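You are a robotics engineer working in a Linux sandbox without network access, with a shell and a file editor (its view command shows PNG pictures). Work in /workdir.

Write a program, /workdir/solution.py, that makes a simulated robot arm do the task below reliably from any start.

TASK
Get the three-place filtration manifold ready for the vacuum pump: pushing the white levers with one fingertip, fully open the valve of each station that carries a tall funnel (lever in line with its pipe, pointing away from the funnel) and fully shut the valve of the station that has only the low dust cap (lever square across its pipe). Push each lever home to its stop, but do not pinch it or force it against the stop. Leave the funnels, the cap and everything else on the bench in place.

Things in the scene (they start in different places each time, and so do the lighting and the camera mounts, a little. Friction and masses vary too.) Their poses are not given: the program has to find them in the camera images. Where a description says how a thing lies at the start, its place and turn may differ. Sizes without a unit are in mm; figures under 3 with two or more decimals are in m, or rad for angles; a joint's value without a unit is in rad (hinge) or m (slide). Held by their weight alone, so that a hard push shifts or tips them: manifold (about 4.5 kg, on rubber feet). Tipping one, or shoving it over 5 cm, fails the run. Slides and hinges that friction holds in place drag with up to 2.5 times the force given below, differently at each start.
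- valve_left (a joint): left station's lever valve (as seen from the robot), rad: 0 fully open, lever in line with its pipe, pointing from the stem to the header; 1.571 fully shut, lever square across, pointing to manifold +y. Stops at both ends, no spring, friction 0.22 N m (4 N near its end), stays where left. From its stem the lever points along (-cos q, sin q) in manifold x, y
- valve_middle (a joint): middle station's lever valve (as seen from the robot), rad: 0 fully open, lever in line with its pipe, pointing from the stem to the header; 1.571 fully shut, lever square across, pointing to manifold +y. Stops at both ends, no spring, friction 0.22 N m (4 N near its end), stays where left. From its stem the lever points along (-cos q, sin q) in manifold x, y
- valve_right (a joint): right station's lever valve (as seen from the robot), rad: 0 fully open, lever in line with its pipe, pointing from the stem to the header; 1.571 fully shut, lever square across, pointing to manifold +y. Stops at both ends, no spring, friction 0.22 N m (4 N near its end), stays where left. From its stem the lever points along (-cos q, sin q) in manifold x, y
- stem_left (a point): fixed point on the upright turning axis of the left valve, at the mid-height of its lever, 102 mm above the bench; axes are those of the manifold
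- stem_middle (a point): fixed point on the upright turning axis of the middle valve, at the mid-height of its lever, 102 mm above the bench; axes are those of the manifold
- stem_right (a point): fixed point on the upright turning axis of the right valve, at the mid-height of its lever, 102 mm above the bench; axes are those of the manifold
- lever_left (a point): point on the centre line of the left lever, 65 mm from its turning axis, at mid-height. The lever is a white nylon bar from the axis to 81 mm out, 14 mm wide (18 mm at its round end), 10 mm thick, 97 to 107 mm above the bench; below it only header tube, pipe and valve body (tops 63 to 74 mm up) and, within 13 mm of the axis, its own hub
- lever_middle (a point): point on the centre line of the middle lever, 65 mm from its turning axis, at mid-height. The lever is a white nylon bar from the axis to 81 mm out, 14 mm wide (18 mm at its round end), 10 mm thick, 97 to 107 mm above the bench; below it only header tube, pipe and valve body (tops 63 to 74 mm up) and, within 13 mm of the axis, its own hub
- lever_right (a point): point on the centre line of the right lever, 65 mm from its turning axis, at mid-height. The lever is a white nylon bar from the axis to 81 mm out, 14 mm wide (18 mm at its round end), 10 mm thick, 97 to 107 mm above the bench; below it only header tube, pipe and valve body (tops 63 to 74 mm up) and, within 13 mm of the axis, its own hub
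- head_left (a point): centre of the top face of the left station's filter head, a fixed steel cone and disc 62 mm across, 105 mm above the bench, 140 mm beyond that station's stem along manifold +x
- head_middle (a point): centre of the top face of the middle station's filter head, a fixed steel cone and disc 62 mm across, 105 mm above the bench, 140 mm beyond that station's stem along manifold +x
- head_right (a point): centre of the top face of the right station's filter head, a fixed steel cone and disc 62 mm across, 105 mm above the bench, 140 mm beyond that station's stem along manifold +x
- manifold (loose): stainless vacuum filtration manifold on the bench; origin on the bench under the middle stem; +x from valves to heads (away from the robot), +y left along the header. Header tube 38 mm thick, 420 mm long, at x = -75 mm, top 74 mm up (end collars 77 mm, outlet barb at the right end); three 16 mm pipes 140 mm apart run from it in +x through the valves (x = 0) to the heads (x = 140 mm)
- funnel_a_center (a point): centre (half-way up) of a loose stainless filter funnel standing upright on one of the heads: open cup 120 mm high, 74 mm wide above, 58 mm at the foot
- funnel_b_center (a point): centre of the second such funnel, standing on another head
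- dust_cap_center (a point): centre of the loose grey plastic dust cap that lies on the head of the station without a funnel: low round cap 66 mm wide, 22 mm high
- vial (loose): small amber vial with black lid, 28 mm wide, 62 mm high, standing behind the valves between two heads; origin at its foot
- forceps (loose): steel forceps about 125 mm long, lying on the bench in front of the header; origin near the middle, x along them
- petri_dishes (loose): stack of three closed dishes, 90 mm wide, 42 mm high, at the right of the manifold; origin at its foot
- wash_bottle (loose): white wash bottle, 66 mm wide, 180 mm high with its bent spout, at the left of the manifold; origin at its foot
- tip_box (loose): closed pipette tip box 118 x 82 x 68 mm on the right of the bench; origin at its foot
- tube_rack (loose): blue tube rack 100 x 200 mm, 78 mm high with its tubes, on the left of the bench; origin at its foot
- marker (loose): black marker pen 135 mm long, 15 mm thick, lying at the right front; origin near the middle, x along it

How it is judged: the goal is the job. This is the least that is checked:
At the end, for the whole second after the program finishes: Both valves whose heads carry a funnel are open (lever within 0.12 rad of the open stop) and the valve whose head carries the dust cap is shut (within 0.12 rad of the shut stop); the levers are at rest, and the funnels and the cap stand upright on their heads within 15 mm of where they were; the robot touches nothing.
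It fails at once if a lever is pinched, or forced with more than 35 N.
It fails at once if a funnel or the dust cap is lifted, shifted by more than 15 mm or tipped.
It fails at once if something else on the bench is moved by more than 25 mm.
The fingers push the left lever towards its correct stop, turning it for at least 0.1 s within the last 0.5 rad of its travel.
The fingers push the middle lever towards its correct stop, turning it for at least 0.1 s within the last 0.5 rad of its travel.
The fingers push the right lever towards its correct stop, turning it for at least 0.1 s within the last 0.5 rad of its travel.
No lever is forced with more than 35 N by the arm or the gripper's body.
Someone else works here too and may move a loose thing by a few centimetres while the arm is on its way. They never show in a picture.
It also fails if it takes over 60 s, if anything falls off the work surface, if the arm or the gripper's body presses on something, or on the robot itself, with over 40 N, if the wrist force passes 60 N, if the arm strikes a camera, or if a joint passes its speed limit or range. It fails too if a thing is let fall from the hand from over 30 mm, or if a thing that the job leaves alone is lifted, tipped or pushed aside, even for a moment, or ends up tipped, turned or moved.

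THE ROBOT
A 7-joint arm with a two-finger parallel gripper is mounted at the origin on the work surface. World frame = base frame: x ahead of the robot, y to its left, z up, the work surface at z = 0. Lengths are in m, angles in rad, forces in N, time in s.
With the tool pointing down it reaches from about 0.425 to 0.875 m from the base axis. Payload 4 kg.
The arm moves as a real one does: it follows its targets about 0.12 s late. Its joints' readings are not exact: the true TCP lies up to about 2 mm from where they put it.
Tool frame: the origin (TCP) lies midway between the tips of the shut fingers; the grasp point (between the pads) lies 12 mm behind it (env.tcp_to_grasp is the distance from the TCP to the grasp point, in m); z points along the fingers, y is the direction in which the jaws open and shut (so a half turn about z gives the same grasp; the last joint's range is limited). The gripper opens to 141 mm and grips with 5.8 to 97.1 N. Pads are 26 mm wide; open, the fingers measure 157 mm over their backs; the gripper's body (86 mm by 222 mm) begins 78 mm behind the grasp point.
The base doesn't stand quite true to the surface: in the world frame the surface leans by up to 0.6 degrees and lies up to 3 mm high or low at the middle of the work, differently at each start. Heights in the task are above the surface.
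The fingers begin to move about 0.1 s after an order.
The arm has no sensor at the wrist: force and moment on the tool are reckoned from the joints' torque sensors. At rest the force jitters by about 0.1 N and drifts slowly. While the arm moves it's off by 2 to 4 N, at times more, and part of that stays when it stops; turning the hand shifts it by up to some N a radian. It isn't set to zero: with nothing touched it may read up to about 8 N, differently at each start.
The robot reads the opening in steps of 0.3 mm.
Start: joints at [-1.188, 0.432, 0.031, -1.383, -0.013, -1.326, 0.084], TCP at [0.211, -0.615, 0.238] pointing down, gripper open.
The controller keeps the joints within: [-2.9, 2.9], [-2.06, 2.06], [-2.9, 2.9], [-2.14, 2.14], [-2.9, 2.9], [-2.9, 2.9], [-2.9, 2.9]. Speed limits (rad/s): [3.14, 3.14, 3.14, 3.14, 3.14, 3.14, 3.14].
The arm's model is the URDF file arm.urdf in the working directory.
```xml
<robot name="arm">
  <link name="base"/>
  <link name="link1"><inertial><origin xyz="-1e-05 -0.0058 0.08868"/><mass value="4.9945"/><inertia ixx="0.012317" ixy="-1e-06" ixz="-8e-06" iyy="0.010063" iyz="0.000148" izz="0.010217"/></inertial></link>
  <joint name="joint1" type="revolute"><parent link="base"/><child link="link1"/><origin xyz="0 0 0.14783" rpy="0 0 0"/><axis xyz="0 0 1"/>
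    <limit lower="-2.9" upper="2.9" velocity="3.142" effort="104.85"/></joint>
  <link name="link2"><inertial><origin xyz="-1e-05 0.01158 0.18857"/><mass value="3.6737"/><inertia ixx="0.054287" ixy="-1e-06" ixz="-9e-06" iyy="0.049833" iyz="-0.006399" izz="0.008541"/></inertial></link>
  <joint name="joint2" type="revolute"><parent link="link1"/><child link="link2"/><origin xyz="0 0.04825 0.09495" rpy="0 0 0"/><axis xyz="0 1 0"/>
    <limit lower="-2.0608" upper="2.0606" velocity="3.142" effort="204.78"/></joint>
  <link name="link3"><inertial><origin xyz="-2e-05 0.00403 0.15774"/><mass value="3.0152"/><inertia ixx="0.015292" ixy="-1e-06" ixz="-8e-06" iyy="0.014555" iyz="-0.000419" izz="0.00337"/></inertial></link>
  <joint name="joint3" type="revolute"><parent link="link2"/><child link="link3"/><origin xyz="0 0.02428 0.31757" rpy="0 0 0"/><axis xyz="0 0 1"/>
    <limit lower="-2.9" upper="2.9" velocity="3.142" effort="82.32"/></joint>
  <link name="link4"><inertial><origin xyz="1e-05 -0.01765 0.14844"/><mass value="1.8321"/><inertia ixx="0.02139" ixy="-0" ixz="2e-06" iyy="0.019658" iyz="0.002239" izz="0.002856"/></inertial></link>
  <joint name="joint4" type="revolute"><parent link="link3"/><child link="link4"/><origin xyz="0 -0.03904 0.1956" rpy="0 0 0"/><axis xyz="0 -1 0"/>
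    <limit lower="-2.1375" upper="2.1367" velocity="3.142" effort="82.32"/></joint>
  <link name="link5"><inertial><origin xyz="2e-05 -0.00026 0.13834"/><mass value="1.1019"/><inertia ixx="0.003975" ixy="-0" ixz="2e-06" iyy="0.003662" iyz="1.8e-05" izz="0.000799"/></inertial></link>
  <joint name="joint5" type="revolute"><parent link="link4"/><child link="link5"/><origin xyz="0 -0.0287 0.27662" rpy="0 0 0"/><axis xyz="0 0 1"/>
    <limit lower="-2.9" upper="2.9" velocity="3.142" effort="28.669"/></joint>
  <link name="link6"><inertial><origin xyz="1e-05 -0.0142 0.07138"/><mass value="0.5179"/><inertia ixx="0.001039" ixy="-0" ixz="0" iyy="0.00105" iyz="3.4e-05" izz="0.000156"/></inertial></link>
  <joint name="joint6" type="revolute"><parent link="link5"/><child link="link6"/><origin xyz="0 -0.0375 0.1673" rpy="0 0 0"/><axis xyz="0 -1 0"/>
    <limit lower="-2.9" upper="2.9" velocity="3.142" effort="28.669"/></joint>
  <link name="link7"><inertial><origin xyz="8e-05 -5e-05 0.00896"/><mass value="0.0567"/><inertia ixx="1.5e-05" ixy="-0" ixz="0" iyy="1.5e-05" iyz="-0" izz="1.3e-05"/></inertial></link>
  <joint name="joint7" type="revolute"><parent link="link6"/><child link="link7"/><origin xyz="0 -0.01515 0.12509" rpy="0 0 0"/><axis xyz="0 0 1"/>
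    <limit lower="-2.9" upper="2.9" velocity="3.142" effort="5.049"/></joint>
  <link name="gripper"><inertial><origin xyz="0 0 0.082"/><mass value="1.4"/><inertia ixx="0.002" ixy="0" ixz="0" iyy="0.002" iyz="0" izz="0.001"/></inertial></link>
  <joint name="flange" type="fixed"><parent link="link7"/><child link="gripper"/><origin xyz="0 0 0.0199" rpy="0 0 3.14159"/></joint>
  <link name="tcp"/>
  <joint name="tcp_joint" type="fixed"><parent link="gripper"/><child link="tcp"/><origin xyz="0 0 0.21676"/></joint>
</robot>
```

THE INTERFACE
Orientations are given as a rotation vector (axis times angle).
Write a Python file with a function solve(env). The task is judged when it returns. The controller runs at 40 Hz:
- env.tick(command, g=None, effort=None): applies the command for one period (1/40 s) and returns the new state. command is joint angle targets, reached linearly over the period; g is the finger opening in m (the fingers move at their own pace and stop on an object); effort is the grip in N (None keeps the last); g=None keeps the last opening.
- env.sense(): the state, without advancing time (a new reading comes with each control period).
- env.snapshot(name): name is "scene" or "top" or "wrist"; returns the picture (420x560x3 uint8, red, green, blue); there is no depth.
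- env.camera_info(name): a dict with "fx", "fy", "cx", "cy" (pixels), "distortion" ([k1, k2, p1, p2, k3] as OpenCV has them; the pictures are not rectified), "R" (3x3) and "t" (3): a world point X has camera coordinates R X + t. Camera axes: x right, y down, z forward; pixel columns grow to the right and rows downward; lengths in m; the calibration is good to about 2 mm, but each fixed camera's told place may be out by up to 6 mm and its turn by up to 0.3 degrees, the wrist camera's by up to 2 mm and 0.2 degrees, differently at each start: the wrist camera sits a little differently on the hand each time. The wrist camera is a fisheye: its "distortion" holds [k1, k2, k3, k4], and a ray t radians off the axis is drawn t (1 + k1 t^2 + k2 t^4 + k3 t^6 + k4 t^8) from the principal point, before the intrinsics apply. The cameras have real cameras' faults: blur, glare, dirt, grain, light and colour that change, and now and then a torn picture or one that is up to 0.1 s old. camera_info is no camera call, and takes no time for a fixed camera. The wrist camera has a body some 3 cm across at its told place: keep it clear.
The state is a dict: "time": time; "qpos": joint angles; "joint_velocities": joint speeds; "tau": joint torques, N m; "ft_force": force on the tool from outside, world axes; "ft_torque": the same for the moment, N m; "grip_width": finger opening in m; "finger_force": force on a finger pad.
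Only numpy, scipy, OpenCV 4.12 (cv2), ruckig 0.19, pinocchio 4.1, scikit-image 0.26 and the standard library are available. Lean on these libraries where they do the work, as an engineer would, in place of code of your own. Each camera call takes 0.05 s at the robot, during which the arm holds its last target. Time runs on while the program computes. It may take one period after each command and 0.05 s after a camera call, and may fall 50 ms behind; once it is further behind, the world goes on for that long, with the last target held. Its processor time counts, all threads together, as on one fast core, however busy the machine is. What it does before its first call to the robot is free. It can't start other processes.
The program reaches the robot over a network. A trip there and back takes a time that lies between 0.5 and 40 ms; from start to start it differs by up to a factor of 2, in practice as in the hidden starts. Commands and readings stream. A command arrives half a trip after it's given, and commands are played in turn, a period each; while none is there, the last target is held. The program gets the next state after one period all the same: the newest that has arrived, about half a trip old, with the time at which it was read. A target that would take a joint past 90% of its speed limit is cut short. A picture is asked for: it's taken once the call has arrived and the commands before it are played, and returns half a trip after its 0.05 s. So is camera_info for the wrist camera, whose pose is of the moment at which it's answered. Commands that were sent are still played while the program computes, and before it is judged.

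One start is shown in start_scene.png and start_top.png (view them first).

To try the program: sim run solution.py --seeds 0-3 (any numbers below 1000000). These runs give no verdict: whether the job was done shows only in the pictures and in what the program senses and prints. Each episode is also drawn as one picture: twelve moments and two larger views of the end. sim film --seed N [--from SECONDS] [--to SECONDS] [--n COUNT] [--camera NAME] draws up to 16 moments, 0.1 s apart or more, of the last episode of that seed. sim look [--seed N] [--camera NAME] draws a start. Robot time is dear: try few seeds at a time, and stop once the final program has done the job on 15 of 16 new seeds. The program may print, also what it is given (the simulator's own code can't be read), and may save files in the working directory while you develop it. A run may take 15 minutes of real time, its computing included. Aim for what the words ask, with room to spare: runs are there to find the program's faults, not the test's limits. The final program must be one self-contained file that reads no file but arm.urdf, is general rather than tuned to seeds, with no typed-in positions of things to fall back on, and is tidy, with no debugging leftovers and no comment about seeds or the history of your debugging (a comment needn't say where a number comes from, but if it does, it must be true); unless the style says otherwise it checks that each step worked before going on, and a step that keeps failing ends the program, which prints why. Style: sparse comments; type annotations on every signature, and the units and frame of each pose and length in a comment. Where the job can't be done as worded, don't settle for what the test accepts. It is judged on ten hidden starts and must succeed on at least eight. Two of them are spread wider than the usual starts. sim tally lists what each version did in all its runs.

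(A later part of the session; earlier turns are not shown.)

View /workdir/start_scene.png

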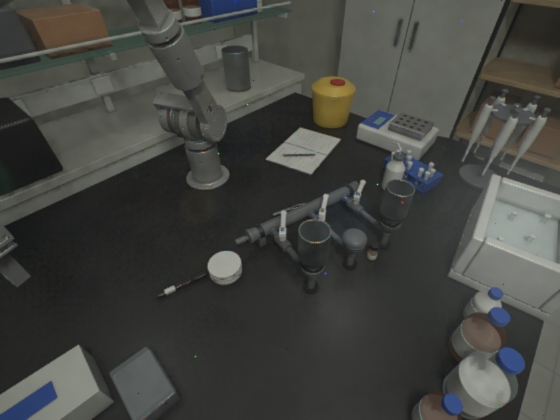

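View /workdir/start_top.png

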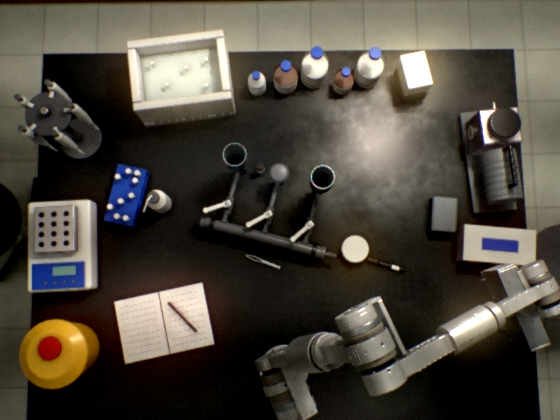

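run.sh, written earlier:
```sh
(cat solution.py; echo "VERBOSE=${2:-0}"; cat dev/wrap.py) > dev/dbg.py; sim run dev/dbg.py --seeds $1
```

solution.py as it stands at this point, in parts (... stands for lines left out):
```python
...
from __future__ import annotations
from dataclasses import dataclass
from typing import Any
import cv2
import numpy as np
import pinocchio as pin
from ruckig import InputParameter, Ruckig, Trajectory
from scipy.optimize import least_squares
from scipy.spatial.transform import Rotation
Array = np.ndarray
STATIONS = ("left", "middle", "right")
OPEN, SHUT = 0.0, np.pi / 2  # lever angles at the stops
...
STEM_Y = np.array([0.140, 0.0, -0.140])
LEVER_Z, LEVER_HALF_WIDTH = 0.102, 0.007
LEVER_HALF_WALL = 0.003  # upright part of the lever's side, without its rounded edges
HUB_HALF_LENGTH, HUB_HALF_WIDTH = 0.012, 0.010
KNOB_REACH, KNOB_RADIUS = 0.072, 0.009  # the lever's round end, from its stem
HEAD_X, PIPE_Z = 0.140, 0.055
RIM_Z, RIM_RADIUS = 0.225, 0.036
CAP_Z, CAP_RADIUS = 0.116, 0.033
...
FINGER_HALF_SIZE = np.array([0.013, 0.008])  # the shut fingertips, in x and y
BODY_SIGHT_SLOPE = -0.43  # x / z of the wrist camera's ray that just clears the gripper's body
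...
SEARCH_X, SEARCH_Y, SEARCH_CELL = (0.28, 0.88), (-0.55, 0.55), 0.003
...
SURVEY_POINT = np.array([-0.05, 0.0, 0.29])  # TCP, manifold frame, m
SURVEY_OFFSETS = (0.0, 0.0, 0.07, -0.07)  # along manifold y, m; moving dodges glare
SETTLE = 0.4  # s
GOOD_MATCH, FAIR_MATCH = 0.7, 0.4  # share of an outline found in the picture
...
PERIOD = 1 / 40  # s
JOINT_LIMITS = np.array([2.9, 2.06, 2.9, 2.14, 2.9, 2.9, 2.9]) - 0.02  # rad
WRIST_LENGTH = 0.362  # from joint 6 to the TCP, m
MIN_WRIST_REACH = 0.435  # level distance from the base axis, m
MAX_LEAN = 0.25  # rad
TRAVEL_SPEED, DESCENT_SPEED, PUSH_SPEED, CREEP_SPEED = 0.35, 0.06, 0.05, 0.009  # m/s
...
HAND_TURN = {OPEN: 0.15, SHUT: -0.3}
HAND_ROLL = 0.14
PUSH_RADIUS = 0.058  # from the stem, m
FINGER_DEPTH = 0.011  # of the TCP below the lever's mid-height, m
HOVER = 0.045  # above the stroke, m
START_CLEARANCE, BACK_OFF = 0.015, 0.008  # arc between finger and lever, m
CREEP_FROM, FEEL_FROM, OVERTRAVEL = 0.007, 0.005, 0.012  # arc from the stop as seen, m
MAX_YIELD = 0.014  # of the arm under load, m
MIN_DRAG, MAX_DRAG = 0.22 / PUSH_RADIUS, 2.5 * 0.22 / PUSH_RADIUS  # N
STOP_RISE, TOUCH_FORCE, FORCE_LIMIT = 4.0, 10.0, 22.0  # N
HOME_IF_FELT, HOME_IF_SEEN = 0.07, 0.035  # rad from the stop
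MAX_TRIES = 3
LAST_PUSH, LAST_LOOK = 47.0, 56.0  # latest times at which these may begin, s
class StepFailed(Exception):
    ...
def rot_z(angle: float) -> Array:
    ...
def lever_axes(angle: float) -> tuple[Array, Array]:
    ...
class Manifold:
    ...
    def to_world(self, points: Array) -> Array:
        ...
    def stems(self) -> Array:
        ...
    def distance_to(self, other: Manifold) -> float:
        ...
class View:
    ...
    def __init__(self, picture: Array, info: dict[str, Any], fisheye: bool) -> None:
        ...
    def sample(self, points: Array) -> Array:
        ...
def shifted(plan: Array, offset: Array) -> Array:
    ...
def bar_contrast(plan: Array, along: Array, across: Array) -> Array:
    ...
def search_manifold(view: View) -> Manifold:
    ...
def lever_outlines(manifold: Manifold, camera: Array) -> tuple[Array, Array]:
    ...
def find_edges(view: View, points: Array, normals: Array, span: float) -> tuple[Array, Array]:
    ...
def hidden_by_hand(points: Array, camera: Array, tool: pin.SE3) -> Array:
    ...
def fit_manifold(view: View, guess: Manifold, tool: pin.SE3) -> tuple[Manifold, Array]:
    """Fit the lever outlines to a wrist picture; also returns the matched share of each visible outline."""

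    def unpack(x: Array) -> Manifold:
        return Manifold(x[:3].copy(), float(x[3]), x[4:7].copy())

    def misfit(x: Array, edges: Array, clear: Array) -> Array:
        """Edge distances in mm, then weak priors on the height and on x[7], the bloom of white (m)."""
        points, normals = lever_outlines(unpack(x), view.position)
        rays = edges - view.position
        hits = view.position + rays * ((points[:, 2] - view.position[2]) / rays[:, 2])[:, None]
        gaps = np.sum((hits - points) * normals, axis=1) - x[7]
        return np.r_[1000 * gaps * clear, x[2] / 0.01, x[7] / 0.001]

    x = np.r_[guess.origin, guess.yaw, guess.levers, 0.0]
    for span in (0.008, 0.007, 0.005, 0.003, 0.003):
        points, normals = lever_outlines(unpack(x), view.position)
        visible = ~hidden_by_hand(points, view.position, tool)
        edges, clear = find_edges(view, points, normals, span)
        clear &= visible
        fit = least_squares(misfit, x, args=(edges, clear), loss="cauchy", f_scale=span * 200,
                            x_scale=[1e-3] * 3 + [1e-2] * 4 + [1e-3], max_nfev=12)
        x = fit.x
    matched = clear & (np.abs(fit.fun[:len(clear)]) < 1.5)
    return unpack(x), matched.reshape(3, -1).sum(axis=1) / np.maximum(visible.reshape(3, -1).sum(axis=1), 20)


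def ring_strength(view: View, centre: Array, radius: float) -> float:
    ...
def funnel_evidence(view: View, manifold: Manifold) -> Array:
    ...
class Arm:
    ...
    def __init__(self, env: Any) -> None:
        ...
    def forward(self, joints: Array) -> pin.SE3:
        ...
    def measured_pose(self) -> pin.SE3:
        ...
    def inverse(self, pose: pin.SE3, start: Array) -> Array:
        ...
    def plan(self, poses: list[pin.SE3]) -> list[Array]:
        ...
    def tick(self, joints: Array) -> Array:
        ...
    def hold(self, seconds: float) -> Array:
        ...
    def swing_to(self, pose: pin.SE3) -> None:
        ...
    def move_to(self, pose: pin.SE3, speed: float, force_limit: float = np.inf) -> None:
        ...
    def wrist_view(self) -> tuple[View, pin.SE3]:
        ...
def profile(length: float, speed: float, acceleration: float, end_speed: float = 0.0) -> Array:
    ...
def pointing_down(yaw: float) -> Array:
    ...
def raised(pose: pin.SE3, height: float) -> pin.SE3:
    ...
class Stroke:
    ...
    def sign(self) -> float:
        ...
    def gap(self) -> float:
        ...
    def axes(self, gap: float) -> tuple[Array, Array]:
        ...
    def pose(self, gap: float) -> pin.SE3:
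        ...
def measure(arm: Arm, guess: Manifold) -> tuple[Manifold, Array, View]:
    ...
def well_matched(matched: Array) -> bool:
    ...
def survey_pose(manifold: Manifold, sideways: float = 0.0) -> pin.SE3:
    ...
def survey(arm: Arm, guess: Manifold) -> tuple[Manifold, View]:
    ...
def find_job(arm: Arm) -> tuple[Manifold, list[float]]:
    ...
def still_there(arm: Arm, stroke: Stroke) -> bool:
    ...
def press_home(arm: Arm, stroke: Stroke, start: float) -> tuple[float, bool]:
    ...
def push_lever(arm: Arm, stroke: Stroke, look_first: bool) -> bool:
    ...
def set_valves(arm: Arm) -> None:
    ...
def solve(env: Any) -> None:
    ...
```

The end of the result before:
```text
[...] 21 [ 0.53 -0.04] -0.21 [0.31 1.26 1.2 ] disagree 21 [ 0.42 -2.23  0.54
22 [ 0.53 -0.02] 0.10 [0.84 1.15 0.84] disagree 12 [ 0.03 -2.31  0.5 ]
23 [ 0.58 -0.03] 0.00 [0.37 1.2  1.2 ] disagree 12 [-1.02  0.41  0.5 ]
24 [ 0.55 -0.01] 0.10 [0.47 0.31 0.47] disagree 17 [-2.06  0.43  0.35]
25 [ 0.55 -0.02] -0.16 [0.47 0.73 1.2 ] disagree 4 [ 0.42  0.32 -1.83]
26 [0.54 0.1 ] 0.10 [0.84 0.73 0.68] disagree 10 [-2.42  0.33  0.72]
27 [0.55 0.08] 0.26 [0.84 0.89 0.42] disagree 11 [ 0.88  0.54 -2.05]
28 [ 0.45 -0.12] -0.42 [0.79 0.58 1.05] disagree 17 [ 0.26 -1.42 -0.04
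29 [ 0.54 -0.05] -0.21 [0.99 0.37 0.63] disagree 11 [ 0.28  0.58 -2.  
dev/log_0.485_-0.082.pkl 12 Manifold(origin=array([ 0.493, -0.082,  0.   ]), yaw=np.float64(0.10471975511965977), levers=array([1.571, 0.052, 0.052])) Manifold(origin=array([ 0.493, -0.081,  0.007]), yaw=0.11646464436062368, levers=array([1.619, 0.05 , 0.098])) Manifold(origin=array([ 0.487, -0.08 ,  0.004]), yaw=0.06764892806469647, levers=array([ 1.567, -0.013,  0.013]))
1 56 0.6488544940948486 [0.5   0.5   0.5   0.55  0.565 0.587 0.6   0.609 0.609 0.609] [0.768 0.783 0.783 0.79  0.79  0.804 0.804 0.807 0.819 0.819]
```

```bash
cd /workdir; cat > dev/t10.py <<'E'
import pickle,glob,os,numpy as np,sys,time,types
src=open('solution.py').read()
data=[]
for f in sorted(glob.glob('dev/log_*'),key=os.path.getmtime):
    L=pickle.load(open(f,'rb'));F=[x for x in L['fit'] if x[3][2,3]>.2 and x[7].min()>.45 and np.linalg.norm(x[4]-L['fit'][-1][4])<.003]
    data+=[F[0],F[len(F)//2],F[-1]]
for sp in sys.argv[1:]:
    M=types.ModuleType('s');sys.modules['s']=M;exec(src.replace("(0.008, 0.007, 0.005, 0.003, 0.003)",sp),M.__dict__)
    rng=np.random.default_rng(0);bad=acc=n=0
    for W,R,t,T,o,yaw,lv,s in data:
        v=M.View(np.dstack([W]*3),dict(R=R,t=t,fx=262.0205,fy=262.185,cx=283.2625,cy=196.4695,distortion=[-0.0207,-0.0039,0.0027,-0.0013]),True);m=M.Manifold(o,yaw,lv);T=M.pin.SE3(T)
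        for k in range(5):
            g=M.Manifold(np.r_[o[:2]+rng.normal(0,.004,2),0],yaw+rng.normal(0,.025),lv+rng.normal(0,.05,3))
            g,_=M.fit_manifold(v,g,T);g,s=M.fit_manifold(v,g,T);n+=1
            if g.distance_to(m)>.003: bad+=1;acc+=M.well_matched(s)
    print(sp,n,bad,acc)
E
for a in "(0.008,0.007,0.005,0.003,0.003)" "(0.012,0.009,0.006,0.004,0.003)" "(0.015,0.012,0.008,0.005,0.003,0.003)" "(0.018,0.012,0.008,0.005,0.003)"; do OMP_NUM_THREADS=1 python3 dev/t10.py "$a" & done; wait
```

```text
(0.018,0.012,0.008,0.005,0.003) 150 0 0
(0.012,0.009,0.006,0.004,0.003) 150 0 0
(0.008,0.007,0.005,0.003,0.003) 150 4 1
(0.015,0.012,0.008,0.005,0.003,0.003) 150 0 0
```

```bash
cd /workdir; sed -i 's/(0.008, 0.007, 0.005, 0.003, 0.003)/(0.012, 0.009, 0.006, 0.004, 0.003)/' solution.py; bash dev/run.sh 9,18,19,36; awk 'length>120' solution.py; cat solution.py
```

```text
seed 9: ran (36.24 s, 2.13 s of it while the program computed)
  peaks (forces smoothed over 0.04 s; joint_speed as a share of its limit): {'wrist_N': 13.93, 'joint_speed': 0.45}
  printed:
      at [ 0.483 -0.138 -0.001] -0.34 [0.985 0.592 1.017] evidence [ 1.015  1.28  -1.7  ]
       fit z0.14 [ 474.9 -137.5   -1. ] -0.382 [0.979 0.434 1.017] [0.958 0.    0.   ]
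       fit z0.14 [ 479.1 -139.    -0.6] -0.351 [1.007 0.488 1.017] [1. 0. 0.]
    left lever: the manifold is no longer where it was measured
       fit z0.14 [ 480.5 -139.     0.2] -0.356 [0.981 0.63  1.05 ] [0.913 0.714 0.9  ]
      push 1 0.0 end gap mm -2.4 True t 14.7
       fit z0.14 [ 484.  -142.     5.6] -0.344 [ 0.945 -0.058  1.023] [0.679 0.667 1.   ]
      push 2 1.57 end gap mm -3.6 True t 23.1
      push 0 0.0 end gap mm -2.1 True t 32.0
    left valve open: lever seen at -0.006 rad, stop felt
    middle valve open: lever seen at -0.005 rad, stop felt
    right valve shut: lever seen at 1.564 rad, stop felt
seed 18: ran (37.68 s, 2.22 s of it while the program computed)
  peaks (forces smoothed over 0.04 s; joint_speed as a share of its limit): {'wrist_N': 19.87, 'joint_speed': 0.45}
  printed:
      at [ 0.526 -0.032  0.003] -0.02 [0.954 0.905 0.925] evidence [ 0.828 -2.53   0.82 ]
       fit z0.14 [523.2 -36.1  -1.6] -0.019 [0.959 0.967 0.925] [0.917 0.    0.   ]
       fit z0.14 [510.6 -36.3  -2.7] -0.104 [0.899 0.835 0.925] [1. 0. 0.]
    left lever: the manifold is no longer where it was measured
       fit z0.14 [525.9 -33.9   3. ] -0.021 [0.971 0.906 0.923] [0.913 0.87  0.761]
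      push 1 1.57 end gap mm -3.2 True t 14.8
       fit z0.14 [529.  -34.9   4.7] -0.018 [0.969 1.581 0.921] [0.826 0.957 0.808]
      push 2 0.0 end gap mm -3.6 True t 23.7
      push 0 0.0 end gap mm -2.3 True t 33.4
    left valve open: lever seen at -0.002 rad, stop felt
    middle valve shut: lever seen at 1.564 rad, stop felt
    right valve open: lever seen at 0.021 rad, stop felt
seed 19: ran (37.0 s, 5.49 s of it while the program computed)
  peaks (forces smoothed over 0.04 s; joint_speed as a share of its limit): {'wrist_N': 13.41, 'joint_speed': 0.44}
  printed:
      at [ 0.546 -0.008  0.001] -0.77 [0.737 0.927 1.186] evidence [ 0.883 -1.521  0.666]
       fit z0.14 [540.9  -6.5  -0.8] -0.790 [0.727 0.908 1.178] [1.   0.55 0.  ]
      push 0 0.0 end gap mm -2.1 True t 10.5
       fit z0.14 [546.2  -9.4  -0.8] -0.776 [-0.004  0.914  1.187] [0.892 1.    0.913]
      push 1 1.57 end gap mm -3.0 True t 19.3
       fit z0.14 [548.7 -10.4   2.1] -0.776 [-0.005  1.561  1.217] [0.694 0.87  0.8  ]
      push 2 0.0 end gap mm -3.4 True t 28.9
    left valve open: lever seen at -0.001 rad, stop felt
    middle valve shut: lever seen at 1.565 rad, stop felt
    right valve open: lever seen at 0.057 rad, stop felt
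seed 36: ran (34.15 s, 2.09 s of it while the program computed)
  peaks (forces smoothed over 0.04 s; joint_speed as a share of its limit): {'wrist_N': 15.34, 'joint_speed': 0.45}
  printed:
      at [ 0.455 -0.115  0.001] -0.45 [0.774 0.56  1.038] evidence [ 0.499 -1.292  0.697]
       fit z0.14 [ 450.9 -114.3    0.9] -0.469 [0.754 0.551 0.981] [0.852 0.5   0.   ]
      push 0 0.0 end gap mm -1.6 True t 10.8
       fit z0.14 [ 454.1 -118.     0. ] -0.461 [0.009 0.56  1.037] [0.622 0.978 0.935]
      push 1 1.57 end gap mm -0.7 True t 20.3
       fit z0.14 [ 457.1 -117.9    2.3] -0.456 [0.01  1.562 1.031] [0.548 0.935 0.75 ]
      push 2 0.0 end gap mm -2.6 True t 29.9
    left valve open: lever seen at 0.001 rad, stop felt
    middle valve shut: lever seen at 1.567 rad, stop felt
    right valve open: lever seen at 0.006 rad, stop felt
seed 9 drawn, picture: /workdir/pics/film_51_9.png
seed 18 drawn, picture: /workdir/pics/film_51_18.png
seed 19 drawn, picture: /workdir/pics/film_51_19.png
seed 36 drawn, picture: /workdir/pics/film_51_36.png
4 run
"""Set the three lever valves of a filtration manifold with one fingertip.

Lengths are in m, angles in rad, forces in N, times in s. World frame = robot base frame.
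Manifold frame: origin on the bench under the middle stem, +x towards the heads, +y left.
Tool frame: origin at the TCP, z along the fingers, y across the jaws.
"""
from __future__ import annotations

from dataclasses import dataclass
from typing import Any

import cv2
import numpy as np
import pinocchio as pin
from ruckig import InputParameter, Ruckig, Trajectory
from scipy.optimize import least_squares
from scipy.spatial.transform import Rotation

Array = np.ndarray

STATIONS = ("left", "middle", "right")
OPEN, SHUT = 0.0, np.pi / 2  # lever angles at the stops

# Manifold frame, m.
STEM_Y = np.array([0.140, 0.0, -0.140])
LEVER_Z, LEVER_HALF_WIDTH = 0.102, 0.007
LEVER_HALF_WALL = 0.003  # upright part of the lever's side, without its rounded edges
HUB_HALF_LENGTH, HUB_HALF_WIDTH = 0.012, 0.010
KNOB_REACH, KNOB_RADIUS = 0.072, 0.009  # the lever's round end, from its stem
HEAD_X, PIPE_Z = 0.140, 0.055
RIM_Z, RIM_RADIUS = 0.225, 0.036
CAP_Z, CAP_RADIUS = 0.116, 0.033

# Tool frame, m.
FINGER_HALF_SIZE = np.array([0.013, 0.008])  # the shut fingertips, in x and y
BODY_SIGHT_SLOPE = -0.43  # x / z of the wrist camera's ray that just clears the gripper's body

# Part of the bench that is searched for the stems: world frame, m.
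SEARCH_X, SEARCH_Y, SEARCH_CELL = (0.28, 0.88), (-0.55, 0.55), 0.003

# Looking.
SURVEY_POINT = np.array([-0.05, 0.0, 0.29])  # TCP, manifold frame, m
SURVEY_OFFSETS = (0.0, 0.0, 0.07, -0.07)  # along manifold y, m; moving dodges glare
SETTLE = 0.4  # s
GOOD_MATCH, FAIR_MATCH = 0.7, 0.4  # share of an outline found in the picture

# The arm.
PERIOD = 1 / 40  # s
JOINT_LIMITS = np.array([2.9, 2.06, 2.9, 2.14, 2.9, 2.9, 2.9]) - 0.02  # rad
WRIST_LENGTH = 0.362  # from joint 6 to the TCP, m
MIN_WRIST_REACH = 0.435  # level distance from the base axis, m
MAX_LEAN = 0.25  # rad
TRAVEL_SPEED, DESCENT_SPEED, PUSH_SPEED, CREEP_SPEED = 0.35, 0.06, 0.05, 0.009  # m/s

# The stroke. The hand's turn from the manifold (rad) makes an edge of one finger lead and keeps the
# gripper's body off the funnels; its roll (rad) lifts the body's left end over the wash bottle.
HAND_TURN = {OPEN: 0.15, SHUT: -0.3}
HAND_ROLL = 0.14
PUSH_RADIUS = 0.058  # from the stem, m
FINGER_DEPTH = 0.011  # of the TCP below the lever's mid-height, m
HOVER = 0.045  # above the stroke, m
START_CLEARANCE, BACK_OFF = 0.015, 0.008  # arc between finger and lever, m
CREEP_FROM, FEEL_FROM, OVERTRAVEL = 0.007, 0.005, 0.012  # arc from the stop as seen, m
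MAX_YIELD = 0.014  # of the arm under load, m
MIN_DRAG, MAX_DRAG = 0.22 / PUSH_RADIUS, 2.5 * 0.22 / PUSH_RADIUS  # N
STOP_RISE, TOUCH_FORCE, FORCE_LIMIT = 4.0, 10.0, 22.0  # N
HOME_IF_FELT, HOME_IF_SEEN = 0.07, 0.035  # rad from the stop
MAX_TRIES = 3
LAST_PUSH, LAST_LOOK = 47.0, 56.0  # latest times at which these may begin, s


class StepFailed(Exception):
    """A step did not work; the message says why."""


def rot_z(angle: float) -> Array:
    return Rotation.from_rotvec([0.0, 0.0, angle]).as_matrix()


def lever_axes(angle: float) -> tuple[Array, Array]:
    """Unit vectors along a lever and across it towards shut, manifold frame."""
    cos, sin = np.cos(angle), np.sin(angle)
    return np.array([-cos, sin, 0.0]), np.array([sin, cos, 0.0])


@dataclass
class Manifold:
    origin: Array  # world frame, m
    yaw: float  # about world z, rad
    levers: Array  # left, middle, right, rad

    def to_world(self, points: Array) -> Array:
        """Manifold frame to world frame, m."""
        return self.origin + points @ rot_z(self.yaw).T

    def stems(self) -> Array:
        """The stems at lever height: world frame, m."""
        return self.to_world(np.array([[0.0, y, LEVER_Z] for y in STEM_Y]))

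    def distance_to(self, other: Manifold) -> float:
        """Largest distance between matching stems, m."""
        return float(np.linalg.norm(self.stems() - other.stems(), axis=1).max())


class View:
    """A picture and its calibration, addressed by world points."""

    def __init__(self, picture: Array, info: dict[str, Any], fisheye: bool) -> None:
        self.whiteness = cv2.GaussianBlur(picture.min(axis=2).astype(np.float32), (0, 0), 0.6)
        self.rotation, self.translation = np.asarray(info["R"]), np.asarray(info["t"])
        self.position = -self.rotation.T @ self.translation  # world frame, m
        self.matrix = np.array([[info["fx"], 0, info["cx"]], [0, info["fy"], info["cy"]], [0, 0, 1]])
        self.distortion = np.asarray(info["distortion"], float)
        self.projector = cv2.fisheye.projectPoints if fisheye else cv2.projectPoints

    def sample(self, points: Array) -> Array:
        """Whiteness at a rows x columns x 3 array of points: world frame, m."""
        local = (points @ self.rotation.T + self.translation).reshape(-1, 1, 3)
        pixels = self.projector(local, np.zeros(3), np.zeros(3), self.matrix, self.distortion)[0]
        pixels = pixels.reshape(*points.shape[:2], 2).astype(np.float32)
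        return cv2.remap(self.whiteness, pixels, None, cv2.INTER_LINEAR, borderMode=cv2.BORDER_REPLICATE)


def shifted(plan: Array, offset: Array) -> Array:
    """A plan view read at an offset from each cell: world frame, m."""
    warp = np.array([[1, 0, -offset[1] / SEARCH_CELL], [0, 1, -offset[0] / SEARCH_CELL]])
    return cv2.warpAffine(plan, warp, plan.shape[::-1], borderMode=cv2.BORDER_REPLICATE)


def bar_contrast(plan: Array, along: Array, across: Array) -> Array:
    """How much each cell looks like the stem of a white bar with these world-frame axes."""
    cells = np.moveaxis(np.mgrid[-8:9, -8:9], 0, -1) * SEARCH_CELL
    inside = np.minimum(0.020 - np.abs(cells @ along[:2]), 0.004 - np.abs(cells @ across[:2]))
    kernel = np.clip(inside / SEARCH_CELL + 0.5, 0, 1).astype(np.float32)
    mean = cv2.filter2D(plan, -1, kernel / kernel.sum())
    flanks = np.maximum(shifted(mean, 0.015 * across), shifted(mean, -0.015 * across))
    ridge = np.maximum(mean - flanks, 0)
    return np.sqrt(shifted(ridge, 0.016 * along) * shifted(ridge, 0.060 * along))


def search_manifold(view: View) -> Manifold:
    """Rough pose: the best row of three white bars that have pipes behind them."""
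    xs, ys = np.arange(*SEARCH_X, SEARCH_CELL), np.arange(*SEARCH_Y, SEARCH_CELL)
    plan, pipe_plan = (view.sample(np.stack(np.broadcast_arrays(xs[:, None], ys, z), axis=-1))
                       for z in (LEVER_Z, PIPE_Z))
    step, travel = SHUT / 30, 31
    yaws = np.arange(-22, 23) * step
    # Index i + k stands for a lever k steps from shut on a manifold at yaws[i].
    bars = np.array([bar_contrast(plan, *lever_axes(SHUT - yaws[0] - k * step))
                     for k in range(len(yaws) + travel - 1)])
    scores = []
    for i, yaw in enumerate(yaws):
        ahead, left, _ = rot_z(yaw).T
        stem = bars[i:i + travel].max(axis=0)
        pipe = shifted(bar_contrast(pipe_plan, ahead, left), 0.02 * ahead)
        stems = np.prod([shifted(stem, y * left) for y in STEM_Y], axis=0)
        scores.append(stems * (10 + sum(shifted(pipe, y * left) for y in STEM_Y)))
    i, row, column = np.unravel_index(np.argmax(scores), (len(yaws), *plan.shape))
    levers = []
    for y in STEM_Y:
        cell = np.rint([row, column] + y * rot_z(yaws[i])[:2, 1] / SEARCH_CELL).astype(int)
        a, b = np.clip(cell, 0, np.array(plan.shape) - 1)
        levers.append(SHUT - step * bars[i:i + travel, a, b].argmax())
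    return Manifold(np.array([xs[row], ys[column], 0.0]), yaws[i], np.array(levers))


def lever_outlines(manifold: Manifold, camera: Array) -> tuple[Array, Array]:
    """Silhouette points of the levers seen from `camera`, and outward normals: world frame, m."""
    # Rows of (along, across, normal along, normal across) about the stem.
    outline = [(-HUB_HALF_LENGTH, v, -1, 0) for v in np.linspace(-0.006, 0.006, 6)]
    for side in (-1, 1):
        outline += [(u, side * HUB_HALF_WIDTH, 0, side) for u in np.linspace(-0.008, 0.007, 4)]
        outline += [(u, side * LEVER_HALF_WIDTH, 0, side) for u in np.linspace(0.018, 0.060, 10)]
    outline += [(KNOB_REACH + KNOB_RADIUS * np.cos(a), KNOB_RADIUS * np.sin(a), np.cos(a), np.sin(a))
                for a in np.linspace(-1.7, 1.7, 12)]
    flat = np.array(outline)
    axes = np.array([lever_axes(angle) for angle in manifold.levers]) @ rot_z(manifold.yaw).T
    points = (manifold.stems()[:, None] + flat[:, :2] @ axes).reshape(-1, 3)
    normals = (flat[:, 2:] @ axes).reshape(-1, 3)
    # A wall that faces the camera shows down to its lower edge; otherwise the upper edge is the outline.
    points[:, 2] -= LEVER_HALF_WALL * np.tanh(np.sum((camera - points) * normals, axis=1) / 0.01)
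    return points, normals


def find_edges(view: View, points: Array, normals: Array, span: float) -> tuple[Array, Array]:
    """Steepest white-to-dark step within `span` (m) of each point (world frame, m), and whether it is clear."""
    step = 0.00025
    offsets = np.arange(-span - 3 * step, span + 3.5 * step, step)
    profile = view.sample(points[:, None] + offsets[:, None] * normals[:, None])
    drop = profile[:, :-6] - profile[:, 6:]
    best = drop.argmax(axis=1)
    clear = (drop.max(axis=1) > 4) & (best > 0) & (best < drop.shape[1] - 1)
    return points + offsets[3 + best, None] * normals, clear


def hidden_by_hand(points: Array, camera: Array, tool: pin.SE3) -> Array:
    """Which points the shut fingers or the gripper's body hide from the wrist camera: world frame, m."""
    eye = tool.actInv(camera)
    rays = (points - camera) @ tool.rotation
    at_tips = eye + rays * (-eye[2] / rays[:, 2:])
    overlap = FINGER_HALF_SIZE[0] + 0.005 - at_tips[:, 0]
    behind_fingers = (overlap > 0) & (np.abs(at_tips[:, 1]) < FINGER_HALF_SIZE[1] + 0.005 + 0.4 * overlap)
    return behind_fingers | (rays[:, 0] < BODY_SIGHT_SLOPE * rays[:, 2])


def fit_manifold(view: View, guess: Manifold, tool: pin.SE3) -> tuple[Manifold, Array]:
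    """Fit the lever outlines to a wrist picture; also returns the matched share of each visible outline."""

    def unpack(x: Array) -> Manifold:
        return Manifold(x[:3].copy(), float(x[3]), x[4:7].copy())

    def misfit(x: Array, edges: Array, clear: Array) -> Array:
        """Edge distances in mm, then weak priors on the height and on x[7], the bloom of white (m)."""
        points, normals = lever_outlines(unpack(x), view.position)
        rays = edges - view.position
        hits = view.position + rays * ((points[:, 2] - view.position[2]) / rays[:, 2])[:, None]
        gaps = np.sum((hits - points) * normals, axis=1) - x[7]
        return np.r_[1000 * gaps * clear, x[2] / 0.01, x[7] / 0.001]

    x = np.r_[guess.origin, guess.yaw, guess.levers, 0.0]
    for span in (0.012, 0.009, 0.006, 0.004, 0.003):
        points, normals = lever_outlines(unpack(x), view.position)
        visible = ~hidden_by_hand(points, view.position, tool)
        edges, clear = find_edges(view, points, normals, span)
        clear &= visible
        fit = least_squares(misfit, x, args=(edges, clear), loss="cauchy", f_scale=span * 200,
< truncated lines 288-296 >
... turn = np.linspace(0, 2 * np.pi, 48, endpoint=False)
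    outward = np.stack([np.cos(turn), np.sin(turn), np.zeros_like(turn)], axis=1)
    ring = centre + (radius + np.linspace(-0.003, 0.003, 5))[:, None, None] * outward
    slack = np.linspace(-0.006, 0.006, 7)
    return max(float(np.median(np.ptp(np.log(view.sample(ring + [dx, dy, 0.0]) + 10), axis=0)))
               for dx in slack for dy in slack)


def funnel_evidence(view: View, manifold: Manifold) -> Array:
    """Per station: positive where a funnel's rim shows, negative where the cap's outline does."""
    evidence = []
    for y in STEM_Y:
        rim = ring_strength(view, manifold.to_world(np.array([HEAD_X, y, RIM_Z])), RIM_RADIUS)
        cap = ring_strength(view, manifold.to_world(np.array([HEAD_X, y, CAP_Z])), CAP_RADIUS)
        evidence.append(np.log((rim + 0.02) / (cap + 0.02)))
    return np.array(evidence)


class Arm:
    """Moves the arm. Tool poses are pin.SE3 in the world frame, m."""

    def __init__(self, env: Any) -> None:
        self.env = env
        self.model = pin.buildModelFromUrdf("arm.urdf")
        self.data = self.model.createData()
        self.frame = self.model.getFrameId("tcp")
        self.state = env.sense()
        self.target = np.array(self.state["qpos"])

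    def forward(self, joints: Array) -> pin.SE3:
        pin.framesForwardKinematics(self.model, self.data, joints)
        return self.data.oMf[self.frame].copy()

    def measured_pose(self) -> pin.SE3:
        return self.forward(np.asarray(self.state["qpos"]))

    def inverse(self, pose: pin.SE3, start: Array) -> Array:
        """Joint angles near `start` for a pose; joint 3 stays put, which keeps the elbow up."""
        joints = start.copy()
        for _ in range(100):
            now = self.forward(joints)
            error = np.r_[pose.translation - now.translation, pin.log3(pose.rotation @ now.rotation.T)]
            if np.abs(error).max() < 1e-6 and np.all(np.abs(joints) < JOINT_LIMITS):
                return joints
            jacobian = pin.computeFrameJacobian(self.model, self.data, joints, self.frame, pin.LOCAL_WORLD_ALIGNED)
            jacobian[:, 2] = 0
            change = jacobian.T @ np.linalg.solve(jacobian @ jacobian.T + 1e-5 * np.eye(6), error)
            joints += change / max(1.0, np.abs(change).max() / 0.2)
        raise StepFailed(f"the point {pose.translation.round(3)} is out of reach")

    def plan(self, poses: list[pin.SE3]) -> list[Array]:
        path = [self.target]
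        for pose in poses:
            path.append(self.inverse(pose, path[-1]))
        return path[1:]

    def tick(self, joints: Array) -> Array:
        """One period with the fingers shut; returns the force on the tool: world axes, N."""
        self.target = joints
        self.state = self.env.tick(joints, 0.0)
        return np.asarray(self.state["ft_force"])

    def hold(self, seconds: float) -> Array:
        """Stand still; returns the force reading at the end: world axes, N."""
        return np.mean([self.tick(self.target) for _ in range(round(seconds / PERIOD))][-4:], axis=0)

    def swing_to(self, pose: pin.SE3) -> None:
        """Joint-space move, for use above everything on the bench."""
        start = self.target
        change = self.inverse(pose, start) - start
        length = max(float(np.abs(change).max()), 1e-6)
        for done in profile(length, 1.3, 2.5):
            self.tick(start + change * done / length)

    def move_to(self, pose: pin.SE3, speed: float, force_limit: float = np.inf) -> None:
        """Straight move at up to `speed` (m/s); fails if the force changes by `force_limit` (N)."""
        start = self.forward(self.target)
        shift, turn = pose.translation - start.translation, pin.log3(pose.rotation @ start.rotation.T)
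        length = max(float(np.linalg.norm(shift)), 0.3 * float(np.linalg.norm(turn)), 1e-6)
        poses = [pin.SE3(pin.exp3(turn * part) @ start.rotation, start.translation + shift * part)
                 for part in profile(length, speed, 3 * speed) / length]
        before = np.asarray(self.state["ft_force"])
        for joints in self.plan(poses):
            if np.linalg.norm(self.tick(joints) - before) > force_limit:
                raise StepFailed("the finger met something on its way")

    def wrist_view(self) -> tuple[View, pin.SE3]:
        """A wrist picture and the tool pose at which it was taken."""
        view = View(self.env.snapshot("wrist"), self.env.camera_info("wrist"), fisheye=True)
        return view, self.measured_pose()


def profile(length: float, speed: float, acceleration: float, end_speed: float = 0.0) -> Array:
    """Distance covered after each period of a jerk-limited move from rest, in the unit of `length`."""
    request, trajectory = InputParameter(1), Trajectory(1)
    request.current_position, request.target_position = [0.0], [length]
    request.target_velocity, request.max_velocity = [end_speed], [speed]
    request.max_acceleration, request.max_jerk = [acceleration], [8 * acceleration]
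    Ruckig(1).calculate(request, trajectory)
    count = max(1, int(np.ceil(trajectory.duration / PERIOD)))
    return np.array([trajectory.at_time(t)[0][0] for t in np.linspace(0, trajectory.duration, count + 1)[1:]])


def pointing_down(yaw: float) -> Array:
    """Tool orientation with the fingers down and the camera towards `yaw`, world frame."""
    return rot_z(yaw) @ np.diag([1.0, -1.0, -1.0])


def raised(pose: pin.SE3, height: float) -> pin.SE3:
    """The pose, `height` (m) further up world z."""
    return pin.SE3(pose.rotation, pose.translation + [0.0, 0.0, height])


@dataclass
class Stroke:
    """The path on which an edge of one finger turns one lever."""

    manifold: Manifold
    station: int
    goal: float  # OPEN or SHUT

    @property
    def sign(self) -> float:
        return 1.0 if self.goal == SHUT else -1.0

    def gap(self) -> float:
        """Arc from the lever to its stop at the pushing radius, m."""
        return self.sign * (self.goal - self.manifold.levers[self.station]) * PUSH_RADIUS

    def axes(self, gap: float) -> tuple[Array, Array]:
        """World-frame unit vectors along the lever and along the push, `gap` (m of arc) from the stop."""
        along, across = lever_axes(self.goal - self.sign * gap / PUSH_RADIUS - self.manifold.yaw)
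        return along, self.sign * across

    def pose(self, gap: float) -> pin.SE3:
        """Tool pose (world frame, m) that holds the lever `gap` (m of arc) from its stop."""
        along, push = self.axes(gap)
        contact = self.manifold.stems()[self.station] + PUSH_RADIUS * along - LEVER_HALF_WIDTH * push
        rotation = (pointing_down(self.manifold.yaw + HAND_TURN[self.goal])
                    @ Rotation.from_rotvec([HAND_ROLL, 0.0, 0.0]).as_matrix())
        edge = np.r_[self.sign * FINGER_HALF_SIZE * [1.0, -1.0], -FINGER_DEPTH]  # tool frame, m
        # Near the base the hand leans outwards, so that the elbow need not fold to its limit.
        wrist = (contact - rotation @ (edge + [0.0, 0.0, WRIST_LENGTH])) * [1.0, 1.0, 0.0]
        reach = np.linalg.norm(wrist)
        lean = min(0.02 * np.logaddexp(0.0, (MIN_WRIST_REACH - reach) / WRIST_LENGTH / 0.02), MAX_LEAN)
        rotation = pin.exp3(lean * np.cross([0.0, 0.0, 1.0], wrist / reach)) @ rotation
        return pin.SE3(rotation, contact - rotation @ edge)


def measure(arm: Arm, guess: Manifold) -> tuple[Manifold, Array, View]:
    """The manifold in a new wrist picture, and each lever's matched share (zero for an impossible fit)."""
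    view, tool = arm.wrist_view()
    fit, matched = fit_manifold(view, guess, tool)
    if matched.min() < GOOD_MATCH or fit.distance_to(guess) > 0.004:
        restart, _ = fit_manifold(view, search_manifold(view), tool)
        fit, matched = max((fit, matched), fit_manifold(view, restart, tool), key=lambda pair: pair[1].mean())
    possible = abs(fit.origin[2]) < 0.012 and np.all((fit.levers > OPEN - 0.1) & (fit.levers < SHUT + 0.1))
    return fit, matched * possible, view


def well_matched(matched: Array) -> bool:
    return bool(matched.min() > FAIR_MATCH and matched.mean() > GOOD_MATCH)


def survey_pose(manifold: Manifold, sideways: float = 0.0) -> pin.SE3:
    """Tool pose (world frame, m) that sees all stations, moved `sideways` (m) along manifold y."""
    return pin.SE3(pointing_down(manifold.yaw), manifold.to_world(SURVEY_POINT + [0.0, sideways, 0.0]))


def survey(arm: Arm, guess: Manifold) -> tuple[Manifold, View]:
    """Measure the manifold from above its middle; two pictures must agree, else look again."""
    offsets = list(SURVEY_OFFSETS)
    for _ in range(len(offsets) + 1):
        if not offsets or arm.state["time"] > LAST_LOOK:
            break
        arm.swing_to(survey_pose(guess, offsets[0]))
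        arm.hold(SETTLE)
        first, matched, view = measure(arm, guess)
        if first.distance_to(guess) > 0.04 and np.median(matched) > GOOD_MATCH:
            guess = first
            continue
        offsets.pop(0)
        if well_matched(matched):
            second, matched, view = measure(arm, first)
            if (well_matched(matched) and first.distance_to(second) < 0.0025
                    and np.abs(first.levers - second.levers).max() < 0.04):
                return Manifold((first.origin + second.origin) / 2, (first.yaw + second.yaw) / 2,
                                (first.levers + second.levers) / 2), view
    raise StepFailed("the wrist camera did not get a steady sight of the three levers")


def find_job(arm: Arm) -> tuple[Manifold, list[float]]:
    """Find the manifold, and the stop to which each lever belongs."""
    views = [View(arm.env.snapshot(name), arm.env.camera_info(name), fisheye=False) for name in ("top", "scene")]
    arm.move_to(raised(arm.forward(arm.target), 0.07), TRAVEL_SPEED)
    reason = ""
    for fixed_view in views * 2:
        try:
            manifold, view = survey(arm, search_manifold(fixed_view))
        except StepFailed as failure:
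            reason = str(failure)
            continue
        evidence = funnel_evidence(view, manifold)
        cap, funnel, _ = np.argsort(evidence)
        if evidence[cap] < -0.3 and evidence[funnel] - evidence[cap] > 0.7:
            return manifold, [SHUT if station == cap else OPEN for station in range(3)]
        reason = "could not tell the dust cap from the funnels"
    raise StepFailed(reason)


def still_there(arm: Arm, stroke: Stroke) -> bool:
    """Whether the wrist camera still shows the manifold where the stroke expects it."""
    for _ in range(2):
        view, tool = arm.wrist_view()
        fit, matched = fit_manifold(view, stroke.manifold, tool)
        shift = (fit.stems() - stroke.manifold.stems())[stroke.station, :2]
        best_two = np.sort(matched)[1:].mean()  # the hand may hide the third lever
        if matched[stroke.station] > FAIR_MATCH and best_two > 0.62 and np.linalg.norm(shift) < 0.009:
            return True
    return False


def press_home(arm: Arm, stroke: Stroke, start: float) -> tuple[float, bool]:
    """Sweep from `start`, then creep on until the load rises above the lever's drag.

    Returns where the finger ended (like `start`, in m of arc from the stop) and whether it felt the stop.
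    """
    sweep = start - profile(start - CREEP_FROM, PUSH_SPEED, 3 * PUSH_SPEED, CREEP_SPEED)
    orders = np.r_[sweep, np.arange(CREEP_FROM, -OVERTRAVEL - MAX_YIELD, -CREEP_SPEED * PERIOD)[1:]]
    poses = [stroke.pose(order) for order in orders]
    path = arm.plan(poses)
    free = arm.hold(0.15)
    loads: list[float] = []
    drag, gap = MAX_DRAG, start
    for order, pose, joints in zip(orders, poses, path):
        force = arm.tick(joints) - free
        push = stroke.axes(order)[1]
        loads.append(float(-force @ push))
        # The arm yields under load, so the finger trails its order.
        gap = order + float((pose.translation - arm.measured_pose().translation) @ push)
        near_stop = gap < FEEL_FROM
        if not near_stop and gap < stroke.gap() - 0.010:
            drag = float(np.clip(np.median(loads[-16:]), MIN_DRAG, MAX_DRAG))
        if near_stop and np.mean(loads[-3:]) > drag + STOP_RISE:
            return gap, True
        if np.linalg.norm(force) > FORCE_LIMIT or gap < -OVERTRAVEL:
            break
    return gap, False


def push_lever(arm: Arm, stroke: Stroke, look_first: bool) -> bool:
    """Come down beside the lever, push it, and rise clear; returns whether the stop was felt."""
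    start = max(stroke.gap() + START_CLEARANCE, CREEP_FROM + 0.003)
    beside = stroke.pose(start)
    arm.move_to(raised(beside, HOVER), TRAVEL_SPEED)
    arm.hold(SETTLE)
    try:
        if look_first and not still_there(arm, stroke):
            raise StepFailed("the manifold is no longer where it was measured")
        arm.move_to(beside, DESCENT_SPEED, TOUCH_FORCE)
        gap, felt = press_home(arm, stroke, start)
        arm.move_to(stroke.pose(gap + BACK_OFF), 2 * PUSH_SPEED)
        return felt
    finally:
        arm.move_to(raised(arm.forward(arm.target), HOVER), TRAVEL_SPEED)


def set_valves(arm: Arm) -> None:
    manifold, goals = find_job(arm)
    tries, felt = [0, 0, 0], [False, False, False]
    while True:
        strokes = [Stroke(manifold, station, goal) for station, goal in enumerate(goals)]
        # A lever is home if it looks so; a stop that was felt allows for the camera's error.
        pending = [s for s in strokes if not tries[s.station]
                   or s.gap() / PUSH_RADIUS > (HOME_IF_FELT if felt[s.station] else HOME_IF_SEEN)]
        if not pending:
            break
        stroke = min(pending, key=lambda s: tries[s.station])
        name = STATIONS[stroke.station]
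        if tries[stroke.station] == MAX_TRIES:
            raise StepFailed(f"the {name} lever is not home after {MAX_TRIES} tries")
        if arm.state["time"] > LAST_PUSH:
            raise StepFailed(f"no time is left for the {name} lever")
        tries[stroke.station] += 1
        try:
            # The close view is partly hidden, so it may call off a push only once.
            felt[stroke.station] = push_lever(arm, stroke, look_first=tries[stroke.station] == 1)
            manifold.levers[stroke.station] = stroke.goal  # only the first guess for the next survey
        except StepFailed as failure:
            print(f"{name} lever: {failure}")
        arm.move_to(survey_pose(manifold), TRAVEL_SPEED)
        manifold, _ = survey(arm, manifold)
    for name, goal, angle, was_felt in zip(STATIONS, goals, manifold.levers, felt):
        print(f"{name} valve {'shut' if goal == SHUT else 'open'}: lever seen at {angle:.3f} rad, "
              f"stop {'felt' if was_felt else 'not felt'}")


def solve(env: Any) -> None:
    cv2.setNumThreads(1)
    arm = Arm(env)
    try:
        set_valves(arm)
    except StepFailed as failure:
        print(f"Stopped: {failure}")
```

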